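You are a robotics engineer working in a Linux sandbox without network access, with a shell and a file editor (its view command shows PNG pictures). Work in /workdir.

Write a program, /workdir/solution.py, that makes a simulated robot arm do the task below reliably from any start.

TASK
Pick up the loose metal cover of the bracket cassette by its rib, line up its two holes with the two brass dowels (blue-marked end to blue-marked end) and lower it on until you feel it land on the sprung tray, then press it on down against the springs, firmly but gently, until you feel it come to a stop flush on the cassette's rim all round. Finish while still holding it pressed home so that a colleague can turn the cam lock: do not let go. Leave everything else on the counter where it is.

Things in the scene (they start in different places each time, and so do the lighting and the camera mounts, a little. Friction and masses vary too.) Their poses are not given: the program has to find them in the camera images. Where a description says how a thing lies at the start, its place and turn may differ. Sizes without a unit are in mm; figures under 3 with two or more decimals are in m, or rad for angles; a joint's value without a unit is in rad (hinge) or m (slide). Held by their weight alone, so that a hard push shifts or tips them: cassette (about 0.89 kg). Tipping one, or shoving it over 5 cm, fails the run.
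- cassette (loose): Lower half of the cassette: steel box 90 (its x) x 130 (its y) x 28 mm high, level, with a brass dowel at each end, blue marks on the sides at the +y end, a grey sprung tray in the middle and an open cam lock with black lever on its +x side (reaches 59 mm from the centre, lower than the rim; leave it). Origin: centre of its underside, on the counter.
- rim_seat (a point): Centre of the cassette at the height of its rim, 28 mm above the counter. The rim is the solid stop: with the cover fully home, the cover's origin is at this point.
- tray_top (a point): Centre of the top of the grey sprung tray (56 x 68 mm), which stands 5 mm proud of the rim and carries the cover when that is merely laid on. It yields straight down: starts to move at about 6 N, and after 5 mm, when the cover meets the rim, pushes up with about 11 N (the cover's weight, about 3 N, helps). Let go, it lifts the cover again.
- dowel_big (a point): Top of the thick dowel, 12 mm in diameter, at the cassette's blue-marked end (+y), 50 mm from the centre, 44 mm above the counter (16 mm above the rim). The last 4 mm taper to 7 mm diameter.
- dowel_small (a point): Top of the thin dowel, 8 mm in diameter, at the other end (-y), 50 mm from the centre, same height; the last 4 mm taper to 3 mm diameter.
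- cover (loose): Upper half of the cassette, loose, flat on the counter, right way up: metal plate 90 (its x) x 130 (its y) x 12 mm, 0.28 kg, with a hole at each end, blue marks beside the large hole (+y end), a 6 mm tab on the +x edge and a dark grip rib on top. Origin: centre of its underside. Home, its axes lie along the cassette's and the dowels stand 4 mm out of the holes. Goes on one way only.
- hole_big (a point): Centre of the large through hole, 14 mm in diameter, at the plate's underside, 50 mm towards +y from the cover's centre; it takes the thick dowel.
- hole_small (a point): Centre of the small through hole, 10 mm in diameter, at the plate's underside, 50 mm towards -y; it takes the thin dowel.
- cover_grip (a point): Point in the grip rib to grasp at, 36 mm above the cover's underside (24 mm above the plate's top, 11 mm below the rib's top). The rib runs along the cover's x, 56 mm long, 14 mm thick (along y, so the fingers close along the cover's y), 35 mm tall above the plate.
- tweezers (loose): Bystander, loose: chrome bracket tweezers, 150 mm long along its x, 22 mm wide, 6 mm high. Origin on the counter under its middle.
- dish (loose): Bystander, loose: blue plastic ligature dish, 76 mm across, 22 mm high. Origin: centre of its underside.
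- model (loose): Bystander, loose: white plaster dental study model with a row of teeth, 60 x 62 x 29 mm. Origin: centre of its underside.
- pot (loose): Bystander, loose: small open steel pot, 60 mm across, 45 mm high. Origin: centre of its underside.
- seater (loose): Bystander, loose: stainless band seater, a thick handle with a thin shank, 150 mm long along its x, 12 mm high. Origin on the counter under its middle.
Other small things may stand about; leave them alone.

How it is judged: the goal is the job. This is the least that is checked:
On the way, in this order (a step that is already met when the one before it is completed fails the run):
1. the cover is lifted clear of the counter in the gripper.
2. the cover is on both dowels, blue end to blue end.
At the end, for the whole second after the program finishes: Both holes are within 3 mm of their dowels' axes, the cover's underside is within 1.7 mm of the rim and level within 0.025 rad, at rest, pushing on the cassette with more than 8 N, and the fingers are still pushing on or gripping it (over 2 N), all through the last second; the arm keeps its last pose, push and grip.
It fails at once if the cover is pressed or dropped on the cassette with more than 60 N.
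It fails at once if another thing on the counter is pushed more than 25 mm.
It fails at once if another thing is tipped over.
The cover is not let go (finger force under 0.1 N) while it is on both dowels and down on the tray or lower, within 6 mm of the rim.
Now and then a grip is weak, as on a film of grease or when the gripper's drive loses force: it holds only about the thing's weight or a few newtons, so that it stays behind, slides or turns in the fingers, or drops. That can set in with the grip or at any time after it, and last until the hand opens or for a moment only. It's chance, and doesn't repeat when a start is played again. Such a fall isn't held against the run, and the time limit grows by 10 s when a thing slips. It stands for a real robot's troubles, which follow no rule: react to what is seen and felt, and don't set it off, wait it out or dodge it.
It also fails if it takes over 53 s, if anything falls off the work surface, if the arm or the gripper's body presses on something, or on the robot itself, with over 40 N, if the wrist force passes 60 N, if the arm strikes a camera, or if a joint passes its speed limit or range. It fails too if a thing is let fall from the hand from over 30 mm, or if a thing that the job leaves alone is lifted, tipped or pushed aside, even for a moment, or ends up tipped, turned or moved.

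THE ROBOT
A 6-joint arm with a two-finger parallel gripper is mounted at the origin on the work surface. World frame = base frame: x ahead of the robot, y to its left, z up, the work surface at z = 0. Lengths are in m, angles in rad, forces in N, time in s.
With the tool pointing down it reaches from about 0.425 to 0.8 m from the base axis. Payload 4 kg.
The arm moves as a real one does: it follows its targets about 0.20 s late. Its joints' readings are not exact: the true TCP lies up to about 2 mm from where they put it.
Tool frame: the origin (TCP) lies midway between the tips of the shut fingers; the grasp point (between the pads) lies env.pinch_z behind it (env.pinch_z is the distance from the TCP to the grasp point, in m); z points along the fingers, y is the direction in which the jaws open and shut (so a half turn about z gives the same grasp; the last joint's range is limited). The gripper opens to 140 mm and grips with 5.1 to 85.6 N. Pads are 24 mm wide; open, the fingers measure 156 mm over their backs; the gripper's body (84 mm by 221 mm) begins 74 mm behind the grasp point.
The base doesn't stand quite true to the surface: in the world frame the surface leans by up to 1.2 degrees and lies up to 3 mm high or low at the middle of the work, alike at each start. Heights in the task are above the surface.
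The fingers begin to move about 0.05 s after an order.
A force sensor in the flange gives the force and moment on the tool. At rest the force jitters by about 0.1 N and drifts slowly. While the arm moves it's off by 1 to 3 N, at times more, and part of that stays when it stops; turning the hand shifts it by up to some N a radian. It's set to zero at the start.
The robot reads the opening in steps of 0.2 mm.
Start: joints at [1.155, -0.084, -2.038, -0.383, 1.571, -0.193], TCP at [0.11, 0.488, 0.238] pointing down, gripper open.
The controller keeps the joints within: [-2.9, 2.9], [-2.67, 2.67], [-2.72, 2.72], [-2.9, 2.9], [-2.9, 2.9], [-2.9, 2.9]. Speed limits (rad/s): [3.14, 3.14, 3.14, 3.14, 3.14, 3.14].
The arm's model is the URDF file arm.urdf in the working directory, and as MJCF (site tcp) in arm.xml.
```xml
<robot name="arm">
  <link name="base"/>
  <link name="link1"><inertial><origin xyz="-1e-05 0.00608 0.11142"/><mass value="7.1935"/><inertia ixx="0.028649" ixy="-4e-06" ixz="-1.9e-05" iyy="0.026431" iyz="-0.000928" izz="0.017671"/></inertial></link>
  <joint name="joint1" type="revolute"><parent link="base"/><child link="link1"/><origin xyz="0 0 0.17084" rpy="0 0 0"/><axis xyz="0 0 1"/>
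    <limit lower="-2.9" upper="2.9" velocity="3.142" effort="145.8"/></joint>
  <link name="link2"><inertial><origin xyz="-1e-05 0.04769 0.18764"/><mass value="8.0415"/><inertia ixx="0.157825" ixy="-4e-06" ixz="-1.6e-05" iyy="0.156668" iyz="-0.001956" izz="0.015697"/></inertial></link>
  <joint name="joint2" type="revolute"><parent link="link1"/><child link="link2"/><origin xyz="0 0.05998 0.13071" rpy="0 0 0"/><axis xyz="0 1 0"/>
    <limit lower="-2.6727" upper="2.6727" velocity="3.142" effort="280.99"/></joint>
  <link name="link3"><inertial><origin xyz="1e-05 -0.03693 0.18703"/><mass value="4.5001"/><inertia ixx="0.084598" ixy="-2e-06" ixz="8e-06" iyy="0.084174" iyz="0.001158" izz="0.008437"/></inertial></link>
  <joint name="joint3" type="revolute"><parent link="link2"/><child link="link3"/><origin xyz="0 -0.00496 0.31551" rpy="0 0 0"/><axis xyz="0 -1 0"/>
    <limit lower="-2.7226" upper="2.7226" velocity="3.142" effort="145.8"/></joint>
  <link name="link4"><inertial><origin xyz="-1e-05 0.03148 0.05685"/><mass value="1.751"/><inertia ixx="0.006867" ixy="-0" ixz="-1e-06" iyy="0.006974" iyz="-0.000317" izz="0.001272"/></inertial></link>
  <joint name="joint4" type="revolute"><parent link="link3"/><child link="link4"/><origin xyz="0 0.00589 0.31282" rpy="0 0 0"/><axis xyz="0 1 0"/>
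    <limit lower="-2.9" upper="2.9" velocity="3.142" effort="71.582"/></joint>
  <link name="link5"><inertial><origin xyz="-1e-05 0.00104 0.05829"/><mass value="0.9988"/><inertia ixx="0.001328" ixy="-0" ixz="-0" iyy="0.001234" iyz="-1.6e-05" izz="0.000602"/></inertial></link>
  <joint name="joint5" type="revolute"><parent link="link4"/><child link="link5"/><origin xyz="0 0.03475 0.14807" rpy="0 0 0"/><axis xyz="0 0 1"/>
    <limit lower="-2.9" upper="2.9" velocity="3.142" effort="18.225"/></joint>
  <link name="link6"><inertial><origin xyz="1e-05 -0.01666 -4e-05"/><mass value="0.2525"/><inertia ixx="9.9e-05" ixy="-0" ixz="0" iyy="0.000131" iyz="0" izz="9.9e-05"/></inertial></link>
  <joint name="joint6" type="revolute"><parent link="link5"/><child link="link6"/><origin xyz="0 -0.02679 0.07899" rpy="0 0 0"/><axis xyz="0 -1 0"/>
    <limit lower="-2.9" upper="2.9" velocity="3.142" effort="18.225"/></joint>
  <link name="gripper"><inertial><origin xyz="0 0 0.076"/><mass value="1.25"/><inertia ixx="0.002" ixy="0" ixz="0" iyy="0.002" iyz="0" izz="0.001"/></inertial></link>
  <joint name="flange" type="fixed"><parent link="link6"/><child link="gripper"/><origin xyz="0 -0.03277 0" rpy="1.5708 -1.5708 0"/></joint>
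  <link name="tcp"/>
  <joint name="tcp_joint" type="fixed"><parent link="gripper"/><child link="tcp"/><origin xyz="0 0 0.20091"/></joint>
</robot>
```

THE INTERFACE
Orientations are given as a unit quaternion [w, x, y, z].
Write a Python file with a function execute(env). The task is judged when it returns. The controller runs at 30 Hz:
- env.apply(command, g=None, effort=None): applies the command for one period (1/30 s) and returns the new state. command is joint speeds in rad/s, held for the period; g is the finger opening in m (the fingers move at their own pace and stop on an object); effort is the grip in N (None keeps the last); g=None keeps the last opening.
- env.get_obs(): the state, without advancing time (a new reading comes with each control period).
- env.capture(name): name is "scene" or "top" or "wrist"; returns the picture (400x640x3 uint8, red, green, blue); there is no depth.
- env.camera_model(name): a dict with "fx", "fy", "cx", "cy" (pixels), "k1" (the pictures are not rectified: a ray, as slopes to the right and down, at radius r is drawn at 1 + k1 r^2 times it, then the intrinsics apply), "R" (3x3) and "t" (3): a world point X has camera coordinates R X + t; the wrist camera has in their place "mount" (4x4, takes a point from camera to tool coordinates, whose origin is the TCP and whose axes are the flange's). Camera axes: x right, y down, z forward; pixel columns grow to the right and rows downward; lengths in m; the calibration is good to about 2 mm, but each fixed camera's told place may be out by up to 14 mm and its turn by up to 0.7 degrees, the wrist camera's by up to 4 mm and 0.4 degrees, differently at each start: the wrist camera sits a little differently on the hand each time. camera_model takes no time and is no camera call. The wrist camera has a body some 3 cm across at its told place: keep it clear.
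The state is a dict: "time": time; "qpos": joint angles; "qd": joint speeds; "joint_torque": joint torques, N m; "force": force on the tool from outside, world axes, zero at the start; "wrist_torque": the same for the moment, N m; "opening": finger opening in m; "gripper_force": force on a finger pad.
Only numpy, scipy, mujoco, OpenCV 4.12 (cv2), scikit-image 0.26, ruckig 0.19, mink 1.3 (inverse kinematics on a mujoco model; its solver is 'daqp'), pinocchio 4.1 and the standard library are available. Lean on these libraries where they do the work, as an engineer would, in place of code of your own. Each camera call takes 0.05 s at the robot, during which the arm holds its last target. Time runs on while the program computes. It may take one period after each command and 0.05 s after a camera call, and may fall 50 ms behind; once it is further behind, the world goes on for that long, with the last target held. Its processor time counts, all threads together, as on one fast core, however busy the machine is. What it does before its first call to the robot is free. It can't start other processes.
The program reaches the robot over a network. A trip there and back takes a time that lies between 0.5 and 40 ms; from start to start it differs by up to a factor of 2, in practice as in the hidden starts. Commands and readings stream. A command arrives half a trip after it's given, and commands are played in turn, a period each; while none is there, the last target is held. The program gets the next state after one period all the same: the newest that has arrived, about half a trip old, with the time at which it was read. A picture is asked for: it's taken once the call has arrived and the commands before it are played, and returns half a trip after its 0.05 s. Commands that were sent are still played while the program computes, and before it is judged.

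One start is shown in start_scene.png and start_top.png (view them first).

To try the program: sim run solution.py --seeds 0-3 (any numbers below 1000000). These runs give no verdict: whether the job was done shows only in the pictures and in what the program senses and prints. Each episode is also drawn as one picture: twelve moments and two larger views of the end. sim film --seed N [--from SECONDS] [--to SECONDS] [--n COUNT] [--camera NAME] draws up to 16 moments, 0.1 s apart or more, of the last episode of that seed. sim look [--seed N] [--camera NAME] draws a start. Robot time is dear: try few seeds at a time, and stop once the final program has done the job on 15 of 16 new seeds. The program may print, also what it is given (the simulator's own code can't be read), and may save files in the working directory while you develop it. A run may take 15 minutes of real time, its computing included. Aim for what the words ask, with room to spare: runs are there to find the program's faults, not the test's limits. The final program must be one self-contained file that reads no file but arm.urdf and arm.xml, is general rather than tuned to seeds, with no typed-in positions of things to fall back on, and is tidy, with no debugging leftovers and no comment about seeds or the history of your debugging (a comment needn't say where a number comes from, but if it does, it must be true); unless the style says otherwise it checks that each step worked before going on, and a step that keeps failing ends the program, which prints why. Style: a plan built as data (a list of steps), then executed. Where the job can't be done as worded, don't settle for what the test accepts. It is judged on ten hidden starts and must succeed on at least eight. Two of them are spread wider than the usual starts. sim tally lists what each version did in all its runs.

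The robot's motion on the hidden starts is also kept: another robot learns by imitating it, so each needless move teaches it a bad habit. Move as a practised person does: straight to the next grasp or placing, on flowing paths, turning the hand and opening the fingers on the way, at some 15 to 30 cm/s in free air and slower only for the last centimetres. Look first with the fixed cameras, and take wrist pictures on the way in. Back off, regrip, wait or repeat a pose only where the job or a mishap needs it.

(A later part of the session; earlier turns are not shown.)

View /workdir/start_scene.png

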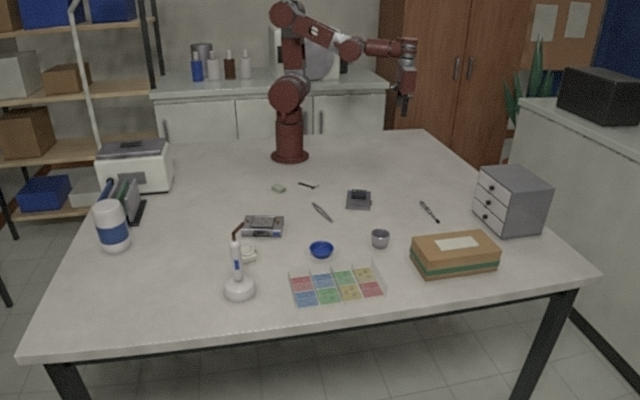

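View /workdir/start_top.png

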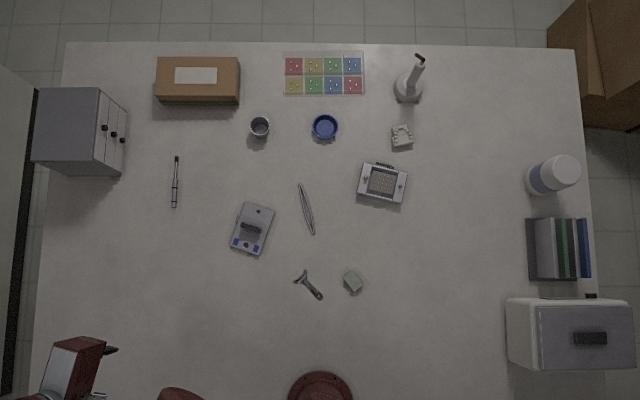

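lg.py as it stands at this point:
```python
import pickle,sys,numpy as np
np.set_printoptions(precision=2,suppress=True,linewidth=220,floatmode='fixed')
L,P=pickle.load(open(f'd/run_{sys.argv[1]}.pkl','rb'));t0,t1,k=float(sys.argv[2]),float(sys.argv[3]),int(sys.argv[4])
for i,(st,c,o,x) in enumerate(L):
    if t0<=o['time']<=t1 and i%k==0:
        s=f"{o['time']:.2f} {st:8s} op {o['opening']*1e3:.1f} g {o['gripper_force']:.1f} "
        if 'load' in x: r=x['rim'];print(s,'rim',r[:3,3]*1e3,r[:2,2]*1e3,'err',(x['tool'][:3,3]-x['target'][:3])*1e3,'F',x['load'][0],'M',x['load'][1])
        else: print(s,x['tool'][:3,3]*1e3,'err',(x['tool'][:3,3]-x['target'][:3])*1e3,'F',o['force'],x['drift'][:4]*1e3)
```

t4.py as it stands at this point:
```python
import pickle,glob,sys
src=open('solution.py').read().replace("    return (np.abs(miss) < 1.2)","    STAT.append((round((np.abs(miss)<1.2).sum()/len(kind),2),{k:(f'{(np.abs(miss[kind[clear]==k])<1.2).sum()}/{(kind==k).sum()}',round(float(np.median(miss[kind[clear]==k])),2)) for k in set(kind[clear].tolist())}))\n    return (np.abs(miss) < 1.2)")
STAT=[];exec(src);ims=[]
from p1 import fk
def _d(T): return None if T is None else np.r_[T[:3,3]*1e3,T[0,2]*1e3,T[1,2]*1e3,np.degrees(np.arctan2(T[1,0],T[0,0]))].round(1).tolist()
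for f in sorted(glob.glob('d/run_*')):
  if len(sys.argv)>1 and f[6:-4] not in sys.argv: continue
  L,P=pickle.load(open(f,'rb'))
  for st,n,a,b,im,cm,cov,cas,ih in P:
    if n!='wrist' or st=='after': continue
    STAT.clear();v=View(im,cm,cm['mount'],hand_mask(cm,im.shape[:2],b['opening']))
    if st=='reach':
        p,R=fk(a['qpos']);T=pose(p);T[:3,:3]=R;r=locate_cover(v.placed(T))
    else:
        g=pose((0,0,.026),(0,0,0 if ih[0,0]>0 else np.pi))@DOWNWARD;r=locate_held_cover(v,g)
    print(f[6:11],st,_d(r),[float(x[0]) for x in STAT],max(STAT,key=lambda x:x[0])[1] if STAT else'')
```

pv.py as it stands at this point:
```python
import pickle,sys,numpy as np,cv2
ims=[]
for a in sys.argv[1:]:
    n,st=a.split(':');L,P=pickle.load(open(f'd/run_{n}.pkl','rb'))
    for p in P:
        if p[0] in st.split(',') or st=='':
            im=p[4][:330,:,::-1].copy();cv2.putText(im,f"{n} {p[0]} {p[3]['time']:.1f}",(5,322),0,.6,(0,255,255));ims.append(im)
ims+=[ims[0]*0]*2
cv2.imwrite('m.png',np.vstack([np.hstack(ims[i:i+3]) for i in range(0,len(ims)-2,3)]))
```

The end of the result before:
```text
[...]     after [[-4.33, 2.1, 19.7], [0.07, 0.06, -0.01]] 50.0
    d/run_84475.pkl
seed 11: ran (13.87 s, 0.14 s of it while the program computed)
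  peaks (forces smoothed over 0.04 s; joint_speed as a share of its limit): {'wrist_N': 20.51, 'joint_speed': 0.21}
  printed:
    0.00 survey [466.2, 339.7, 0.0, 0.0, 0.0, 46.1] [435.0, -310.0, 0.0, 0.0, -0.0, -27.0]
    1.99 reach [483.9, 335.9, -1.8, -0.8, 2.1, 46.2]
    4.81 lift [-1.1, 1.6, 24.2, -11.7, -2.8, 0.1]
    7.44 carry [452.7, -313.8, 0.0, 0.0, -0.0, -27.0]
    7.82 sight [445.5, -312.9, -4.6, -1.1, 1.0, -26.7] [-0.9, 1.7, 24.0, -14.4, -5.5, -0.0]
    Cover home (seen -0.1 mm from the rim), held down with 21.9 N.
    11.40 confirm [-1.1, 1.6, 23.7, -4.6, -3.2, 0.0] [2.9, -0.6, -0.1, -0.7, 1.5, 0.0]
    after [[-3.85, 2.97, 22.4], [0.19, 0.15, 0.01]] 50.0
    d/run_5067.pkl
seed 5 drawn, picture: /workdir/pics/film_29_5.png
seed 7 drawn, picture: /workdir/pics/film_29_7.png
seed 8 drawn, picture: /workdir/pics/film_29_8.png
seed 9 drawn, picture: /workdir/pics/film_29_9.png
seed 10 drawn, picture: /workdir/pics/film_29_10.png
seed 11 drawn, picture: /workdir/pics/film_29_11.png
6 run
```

```bash
cd /workdir; python lg.py 19491 10.8 14.3 3;echo; python lg.py 84475 8 11.3 3; cat > sp.py <<'E'
import pickle,sys,numpy as np,cv2,glob
rows=[];crops=[]
for n in sys.argv[1:]:
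    L,P=pickle.load(open(f'd/run_{n}.pkl','rb'));L=[l for l in L if l[3]]
    t=np.array([l[2]['time'] for l in L]);p=np.array([l[3]['tool'][:3,3] for l in L]);v=np.linalg.norm(np.gradient(p,t,axis=0),axis=1)
    im=np.full((200,1280,3),255,np.uint8);k=1280/max(15,t[-1])
    for y in (.1,.2,.3): cv2.line(im,(0,int(195-y*500)),(1280,int(195-y*500)),(220,220,220))
    cv2.polylines(im,[np.c_[t*k,195-v*500].astype(np.int32)],False,(200,0,0));cv2.polylines(im,[np.c_[t*k,195-p[:,2]*700].astype(np.int32)],False,(0,0,200))
    for i in range(1,len(L)):
        if L[i][0]!=L[i-1][0]: cv2.putText(im,L[i][0],(int(t[i]*k),12+i%2*12),0,.4,(0,0,0))
    rows.append(im);crops.append(cv2.resize(P[-1][4][115:315,120:440,::-1],None,fx=2,fy=2,interpolation=cv2.INTER_CUBIC))
cv2.imwrite('m.png',np.vstack(rows+[np.hstack(crops[i:i+2]) for i in range(0,len(crops)-1,2)]))
E
python sp.py 19491 84475 94291 5067
```

View /workdir/m.png

```text
10.84 line up  op 13.9 g 50.0  [457.19 342.81  78.32] err [-6.38 -1.84  0.48] F [-1.90 -2.63 -2.90] [-0.42 -5.96  8.89 -4.33]
10.94 line up  op 13.9 g 50.0  [460.70 343.88  77.35] err [-2.87 -0.76 -0.48] F [-2.18 -2.82 -3.37] [-0.42 -5.85  8.89 -4.35]
11.04 lower    op 13.9 g 50.0  rim [-1.86  0.21 22.40] [1.62 0.15] err [-1.44 -0.12  0.52] F [-0.54  0.20  0.01] M [-0.04 -0.10 -0.00]
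11.14 lower    op 13.9 g 50.0  rim [-0.88  0.39 22.50] [ 0.88 -0.10] err [-0.77  0.20  2.05] F [-0.32  0.02  0.26] M [-0.00 -0.06  0.01]
11.24 lower    op 13.9 g 50.0  rim [-0.74  0.35 21.59] [1.67 0.05] err [-0.73  0.11  2.40] F [ 0.09 -0.08  0.10] M [ 0.02  0.03 -0.00]
11.34 lower    op 13.9 g 50.0  rim [-0.48  0.27 20.27] [1.48 0.02] err [-0.38  0.16  2.72] F [-0.03  0.05  0.06] M [-0.01  0.00  0.00]
11.44 lower    op 13.9 g 50.0  rim [-0.12  0.21 18.95] [ 0.87 -0.07] err [-0.03  0.19  2.99] F [ 0.19 -0.12 -0.03] M [ 0.03  0.04 -0.00]
11.54 lower    op 13.9 g 50.0  rim [ 0.28  0.20 17.67] [ 0.14 -0.24] err [0.32 0.29 3.30] F [-0.04 -0.25 -0.03] M [ 0.05 -0.01 -0.00]
11.64 lower    op 13.9 g 50.0  rim [ 0.64  0.21 16.38] [-0.64 -0.36] err [0.60 0.36 3.59] F [-0.04 -0.30  0.03] M [ 0.07 -0.01  0.00]
11.74 lower    op 13.9 g 50.0  rim [ 0.55  0.16 14.76] [-0.55 -0.37] err [0.38 0.25 3.44] F [-0.32  0.18 -0.45] M [-0.04 -0.08  0.00]
11.84 lower    op 13.9 g 50.0  rim [ 0.24  0.10 12.94] [ 0.02 -0.26] err [0.17 0.12 3.25] F [-0.25  0.26 -0.37] M [-0.07 -0.06 -0.00]
11.94 lower    op 13.9 g 50.0  rim [ 0.16  0.09 11.32] [ 0.08 -0.25] err [0.11 0.10 3.23] F [-0.11 -0.22  0.03] M [ 0.05 -0.03  0.01]
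12.04 lower    op 13.9 g 50.0  rim [0.08 0.06 9.67] [ 0.18 -0.21] err [0.07 0.09 3.19] F [ 0.16 -0.29 -0.03] M [0.06 0.03 0.01]
12.14 lower    op 13.9 g 50.0  rim [0.05 0.06 8.04] [ 0.25 -0.20] err [0.04 0.05 2.88] F [-0.14  0.30 -0.30] M [-0.07 -0.03 -0.00]
12.24 lower    op 13.9 g 50.0  rim [0.02 0.04 6.46] [ 0.33 -0.20] err [-0.00  0.02  2.31] F [ 0.19  0.02 -0.04] M [-0.01  0.04 -0.01]
12.34 lower    op 13.9 g 50.0  rim [0.21 0.07 5.29] [-0.33 -0.24] err [0.52 0.29 2.48] F [-0.01 -0.07  1.45] M [-0.02  0.04 -0.00]
12.44 press    op 13.9 g 50.0  rim [1.11 0.17 5.19] [-2.84 -0.43] err [1.05 0.50 2.86] F [-1.48 -0.32  5.65] M [-0.10 -0.06  0.03]
12.54 press    op 13.9 g 50.0  rim [1.22 0.21 4.38] [-3.05 -0.52] err [1.04 0.48 2.54] F [-1.62 -0.55  6.49] M [-0.03 -0.12  0.04]
12.64 press    op 13.9 g 50.0  rim [1.21 0.20 3.56] [-3.03 -0.49] err [1.03 0.46 2.33] F [-0.97 -0.46  7.20] M [-0.03 -0.04  0.03]
12.74 press    op 13.9 g 50.0  rim [1.17 0.19 2.80] [-3.06 -0.42] err [1.03 0.47 2.25] F [-0.90 -0.36  8.16] M [ 0.02 -0.11  0.03]
12.84 press    op 13.9 g 50.0  rim [1.19 0.20 2.20] [-3.27 -0.41] err [1.07 0.48 2.29] F [-1.79 -0.83  8.79] M [ 0.09 -0.21  0.04]
12.94 press    op 13.9 g 50.0  rim [1.22 0.19 1.65] [-3.58 -0.41] err [1.08 0.48 2.31] F [-2.12 -1.11  9.56] M [ 0.10 -0.15  0.05]
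13.04 press    op 13.9 g 50.0  rim [1.25 0.19 1.10] [-4.22 -0.49] err [1.10 0.50 2.36] F [-2.68 -1.25 10.08] M [ 0.06 -0.15  0.05]
13.14 press    op 13.9 g 50.0  rim [1.22 0.18 0.50] [-4.91 -0.56] err [1.14 0.52 2.43] F [-2.99 -1.31 10.69] M [ 0.03 -0.13  0.05]
13.24 press    op 13.9 g 50.0  rim [1.61 0.25 0.29] [-6.60 -0.79] err [1.54 0.71 2.89] F [-3.22 -1.85 11.57] M [ 0.16 -0.22  0.01]
13.34 press    op 13.9 g 50.0  rim [2.08 0.30 0.16] [-8.37 -1.03] err [1.95 0.87 3.27] F [-3.22 -1.74 12.60] M [ 0.10 -0.21  0.01]
13.44 press    op 13.9 g 50.0  rim [2.52 0.36 0.04] [-10.43  -1.30] err [2.37 1.04 3.64] F [-3.89 -1.62 13.95] M [ 0.04 -0.36  0.01]
13.54 press    op 13.9 g 50.0  rim [ 2.96  0.41 -0.06] [-12.68  -1.59] err [2.74 1.16 3.91] F [-4.12 -1.40 15.14] M [-0.05 -0.38 -0.00]
13.64 press    op 13.9 g 50.0  rim [ 3.35  0.45 -0.13] [-15.06  -1.81] err [3.07 1.27 4.14] F [-4.12 -1.37 16.53] M [-0.10 -0.27  0.00]
13.74 press    op 13.9 g 50.0  rim [ 3.73  0.43 -0.18] [-17.44  -1.85] err [3.36 1.36 4.31] F [-4.18 -1.41 17.62] M [-0.10 -0.14  0.01]
13.84 press    op 13.9 g 50.0  rim [ 4.03  0.45 -0.19] [-19.41  -1.49] err [3.60 1.44 4.46] F [-4.50 -1.66 19.43] M [-0.11 -0.05  0.02]
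13.94 press    op 13.9 g 50.0  rim [ 4.27  0.44 -0.19] [-20.61  -1.31] err [3.78 1.49 4.51] F [-4.59 -1.85 20.32] M [-0.12  0.06  0.02]
14.04 press    op 13.9 g 50.0  rim [ 4.44  0.48 -0.17] [-21.32  -1.30] err [3.88 1.54 4.52] F [-4.55 -1.89 20.91] M [-0.15  0.15  0.02]
14.22 after    op 13.9 g 50.0  rim [4.37 0.30 0.11] [-16.90  -2.76] err [3.96 1.56 4.50] F [-4.57 -2.18 21.43] M [-0.10  0.19  0.02]

8.09 line up  op 13.9 g 50.0  [ 577.73 -240.46   76.18] err [-4.15  1.35 -0.35] F [ 3.34  2.14 -2.82] [-0.05 -5.52  8.81 -4.32]
8.19 lower    op 13.9 g 50.0  rim [-2.51 -0.01 22.46] [ 1.68 -0.59] err [-1.70  0.66  0.04] F [-0.30  0.86  0.32] M [-0.19 -0.04 -0.01]
8.29 lower    op 13.9 g 50.0  rim [-0.97  0.09 22.68] [ 0.62 -0.41] err [-0.56  0.28  1.90] F [-0.17 -0.23  0.06] M [ 0.07 -0.03  0.00]
8.39 lower    op 13.9 g 50.0  rim [-0.31  0.15 22.49] [ 0.27 -0.34] err [-0.26  0.27  2.76] F [ 0.17 -0.16  0.51] M [0.03 0.05 0.00]
8.49 lower    op 13.9 g 50.0  rim [-0.43  0.25 20.95] [ 1.40 -0.59] err [-0.21  0.30  2.83] F [-0.01  0.03 -0.27] M [ 0.00  0.01 -0.00]
8.59 lower    op 13.9 g 50.0  rim [-0.13  0.20 19.59] [ 0.88 -0.52] err [0.06 0.14 3.08] F [-0.18 -0.21 -0.06] M [ 0.05 -0.05  0.00]
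8.69 lower    op 13.9 g 50.0  rim [ 0.14  0.14 18.19] [ 0.36 -0.36] err [0.27 0.01 3.28] F [-0.10 -0.11  0.37] M [ 0.02 -0.02  0.00]
8.79 lower    op 13.9 g 50.0  rim [ 0.47  0.07 16.89] [-0.35 -0.22] err [ 0.54 -0.18  3.61] F [-0.14  0.01 -0.19] M [-0.01 -0.03 -0.01]
8.89 lower    op 13.9 g 50.0  rim [ 0.78 -0.01 15.60] [-1.08 -0.08] err [ 0.72 -0.30  3.85] F [-0.07 -0.10 -0.59] M [ 0.04 -0.04  0.00]
8.99 lower    op 13.9 g 50.0  rim [ 0.65  0.02 13.93] [-0.94 -0.11] err [ 0.48 -0.14  3.62] F [-0.03  0.04 -0.21] M [-0.00 -0.01 -0.00]
9.09 lower    op 13.9 g 50.0  rim [ 0.31  0.09 12.03] [-0.26 -0.25] err [ 0.27 -0.03  3.40] F [ 0.61 -0.22 -0.21] M [0.07 0.16 0.02]
9.19 lower    op 13.9 g 50.0  rim [ 0.21  0.10 10.37] [-0.12 -0.25] err [0.22 0.01 3.37] F [ 0.39 -0.25 -0.27] M [0.08 0.08 0.02]
9.29 lower    op 13.9 g 50.0  rim [0.20 0.11 8.77] [-0.16 -0.29] err [0.20 0.02 3.23] F [ 0.22 -0.34 -0.59] M [0.09 0.03 0.01]
9.39 lower    op 13.9 g 50.0  rim [0.13 0.09 7.12] [-0.01 -0.27] err [0.15 0.04 2.74] F [ 0.34 -0.36 -0.95] M [0.10 0.06 0.01]
9.49 lower    op 13.9 g 50.0  rim [0.08 0.11 5.59] [ 0.11 -0.31] err [0.10 0.06 2.11] F [ 0.22 -0.11 -0.54] M [0.04 0.04 0.00]
9.59 lower    op 13.9 g 50.0  rim [0.44 0.02 4.75] [-0.90 -0.01] err [ 0.61 -0.22  2.44] F [-0.37  0.60  0.73] M [-0.11 -0.03 -0.01]
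9.69 press    op 13.9 g 50.0  rim [ 1.11 -0.18  4.59] [-2.83  0.67] err [ 0.99 -0.59  2.96] F [-1.51  1.09  4.44] M [-0.16 -0.12  0.02]
9.79 press    op 13.9 g 50.0  rim [ 1.28 -0.26  3.94] [-3.24  0.74] err [ 1.05 -0.62  2.73] F [-1.76  0.89  6.17] M [-0.08 -0.07  0.03]
9.89 press    op 13.9 g 50.0  rim [ 1.25 -0.24  3.08] [-3.34  0.71] err [ 1.04 -0.62  2.52] F [-1.81  0.85  6.91] M [-0.12 -0.17  0.03]
9.99 press    op 13.9 g 50.0  rim [ 1.26 -0.24  2.36] [-3.66  0.85] err [ 1.05 -0.61  2.40] F [-1.40  0.44  7.81] M [-0.09 -0.17  0.04]
10.09 press    op 13.9 g 50.0  rim [ 1.27 -0.22  1.73] [-4.28  1.10] err [ 1.09 -0.64  2.44] F [-1.35  0.41  8.29] M [-0.08 -0.13  0.03]
10.19 press    op 13.9 g 50.0  rim [ 1.27 -0.23  1.14] [-5.06  1.33] err [ 1.10 -0.61  2.47] F [-1.63  0.78  8.90] M [-0.09 -0.08  0.04]
10.29 press    op 13.9 g 50.0  rim [ 1.32 -0.23  0.61] [-6.03  1.53] err [ 1.09 -0.61  2.50] F [-1.73  0.67  9.37] M [0.00 0.01 0.04]
10.39 press    op 13.9 g 50.0  rim [ 1.33 -0.23  0.05] [-6.70  1.71] err [ 1.10 -0.63  2.55] F [-1.96  1.18  9.64] M [-0.05  0.07  0.03]
10.49 press    op 13.9 g 50.0  rim [ 1.37 -0.24 -0.47] [-7.14  1.85] err [ 1.25 -0.68  2.81] F [-2.99  1.57 11.35] M [-0.02  0.08  0.03]
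10.59 press    op 13.9 g 50.0  rim [ 1.85 -0.29 -0.49] [-8.59  2.12] err [ 1.65 -0.92  3.34] F [-3.26  1.65 12.78] M [ 0.04  0.08 -0.01]
10.69 press    op 13.9 g 50.0  rim [ 2.32 -0.35 -0.49] [-9.99  2.37] err [ 2.01 -1.08  3.72] F [-3.38  1.85 15.09] M [ 0.09  0.23 -0.01]
10.79 press    op 13.9 g 50.0  rim [ 2.76 -0.43 -0.48] [-11.26   2.65] err [ 2.31 -1.25  3.99] F [-3.81  2.05 17.38] M [ 0.13  0.29 -0.01]
10.89 press    op 13.9 g 50.0  rim [ 3.05 -0.47 -0.50] [-12.04   2.84] err [ 2.47 -1.35  4.10] F [-4.02  1.87 19.58] M [ 0.24  0.39 -0.00]
10.99 press    op 13.9 g 50.0  rim [ 3.33 -0.51 -0.49] [-12.32   3.02] err [ 2.73 -1.45  4.12] F [-4.41  2.29 20.33] M [ 0.17  0.35 -0.01]
11.09 press    op 13.9 g 50.0  rim [ 3.56 -0.54 -0.51] [-11.71   2.93] err [ 2.87 -1.54  4.17] F [-4.63  2.38 20.06] M [ 0.14  0.26 -0.01]
11.28 after    op 13.9 g 50.0  rim [ 3.41 -0.51 -0.17] [-2.47  0.67] err [ 3.04 -1.64  4.18] F [-4.28  2.24 20.04] M [ 0.10  0.19 -0.02]
```

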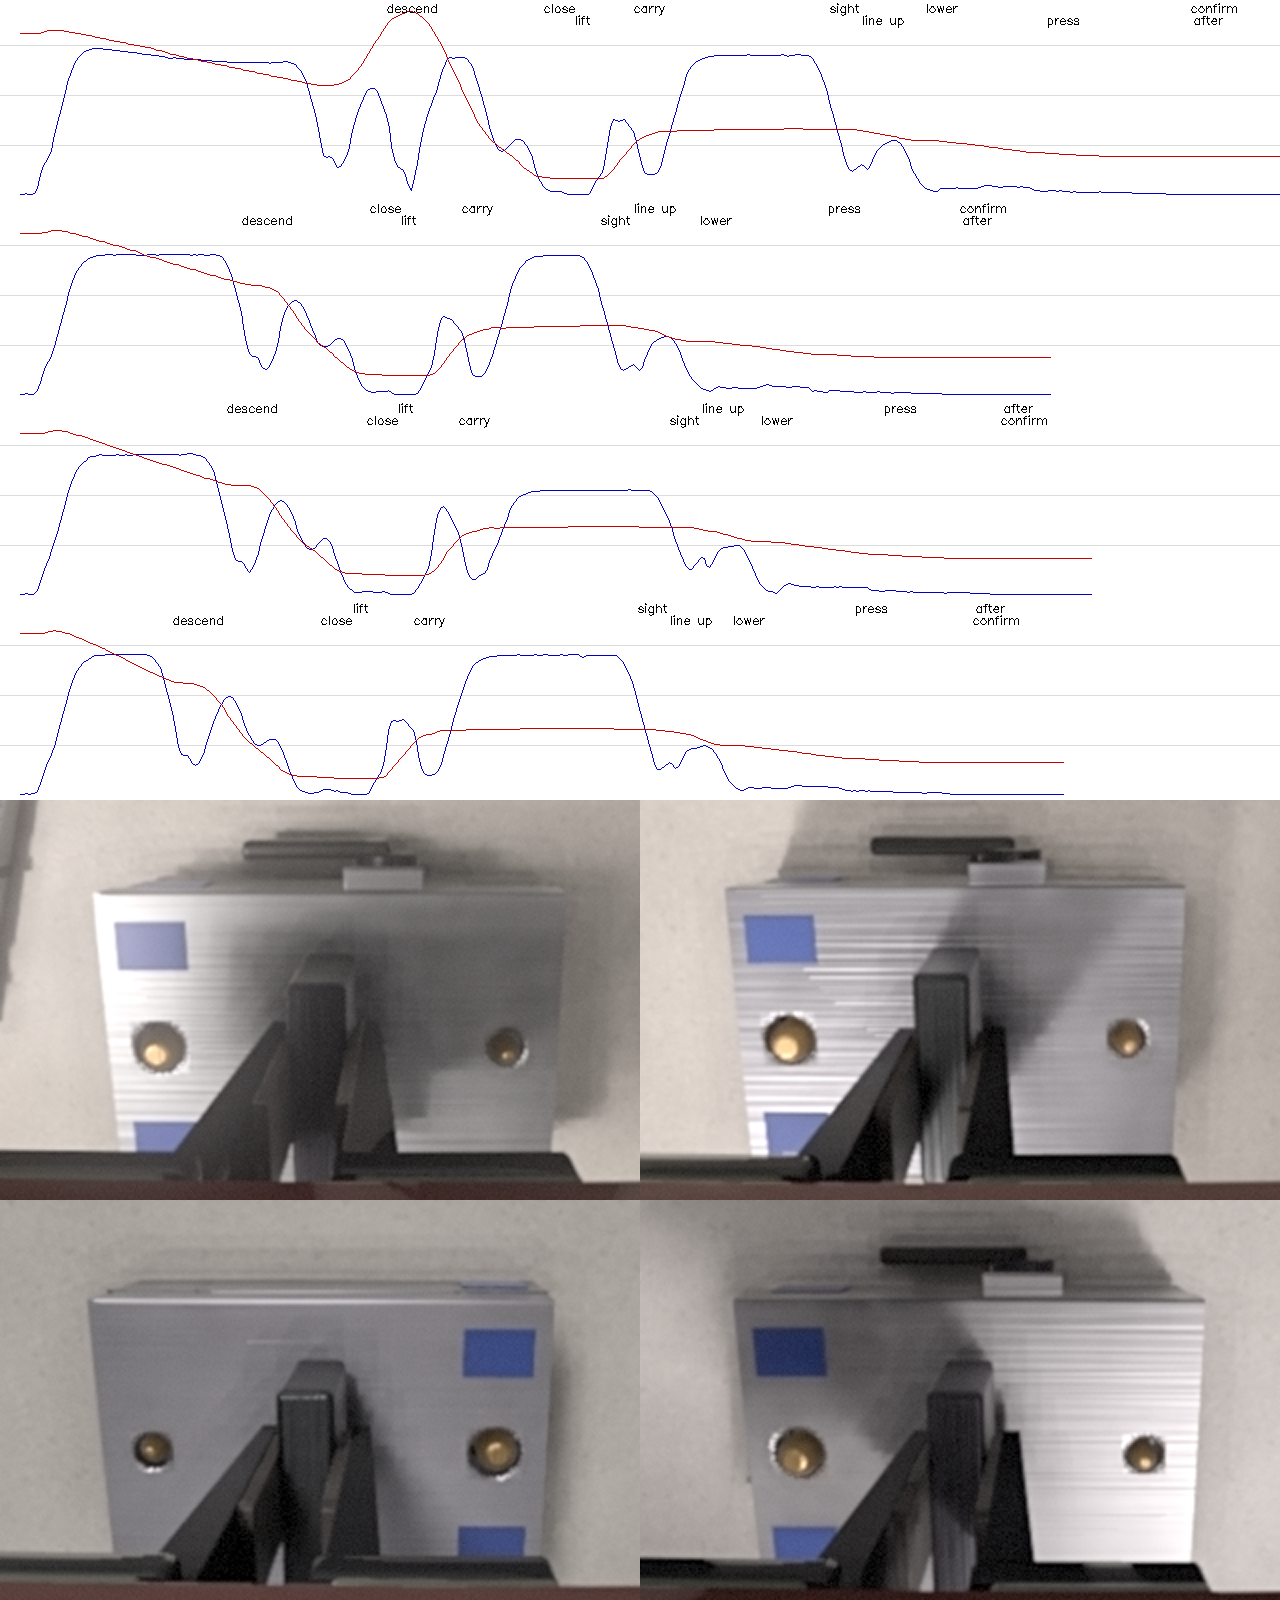

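```bash
cd /workdir; python t4.py 19491 | cut -c1-200; python pv.py 19491:reach 84475:reach 94291:reach 5067:reach 78656:reach
```

View /workdir/m.png

```text
19491 reach None [] 
19491 reach [554.2, -188.0, -5.9, -0.4, -2.1, 142.1] [0.93] {'plate': ('69/84', -0.09), 'hole': ('48/48', -0.18), 'rib': ('19/19', 0.35), 'mark': ('52/52', -0.07)}
19491 lift [1.0, 2.0, 24.6, -12.8, 0.9, -0.3] [0.91] {'plate': ('17/23', 0.29), 'hole': ('24/25', -0.13), 'mark': ('26/26', 0.01)}
19491 sight [0.9, 1.7, 24.2, -10.1, -1.9, -0.1] [0.97] {'plate': ('20/22', 0.2), 'hole': ('25/25', -0.2), 'mark': ('26/26', -0.07)}
19491 confirm [0.7, 1.9, 23.9, -4.9, 0.1, 0.0] [0.92] {'plate': ('18/22', 0.23), 'hole': ('23/25', -0.19), 'mark': ('26/26', -0.18)}
```

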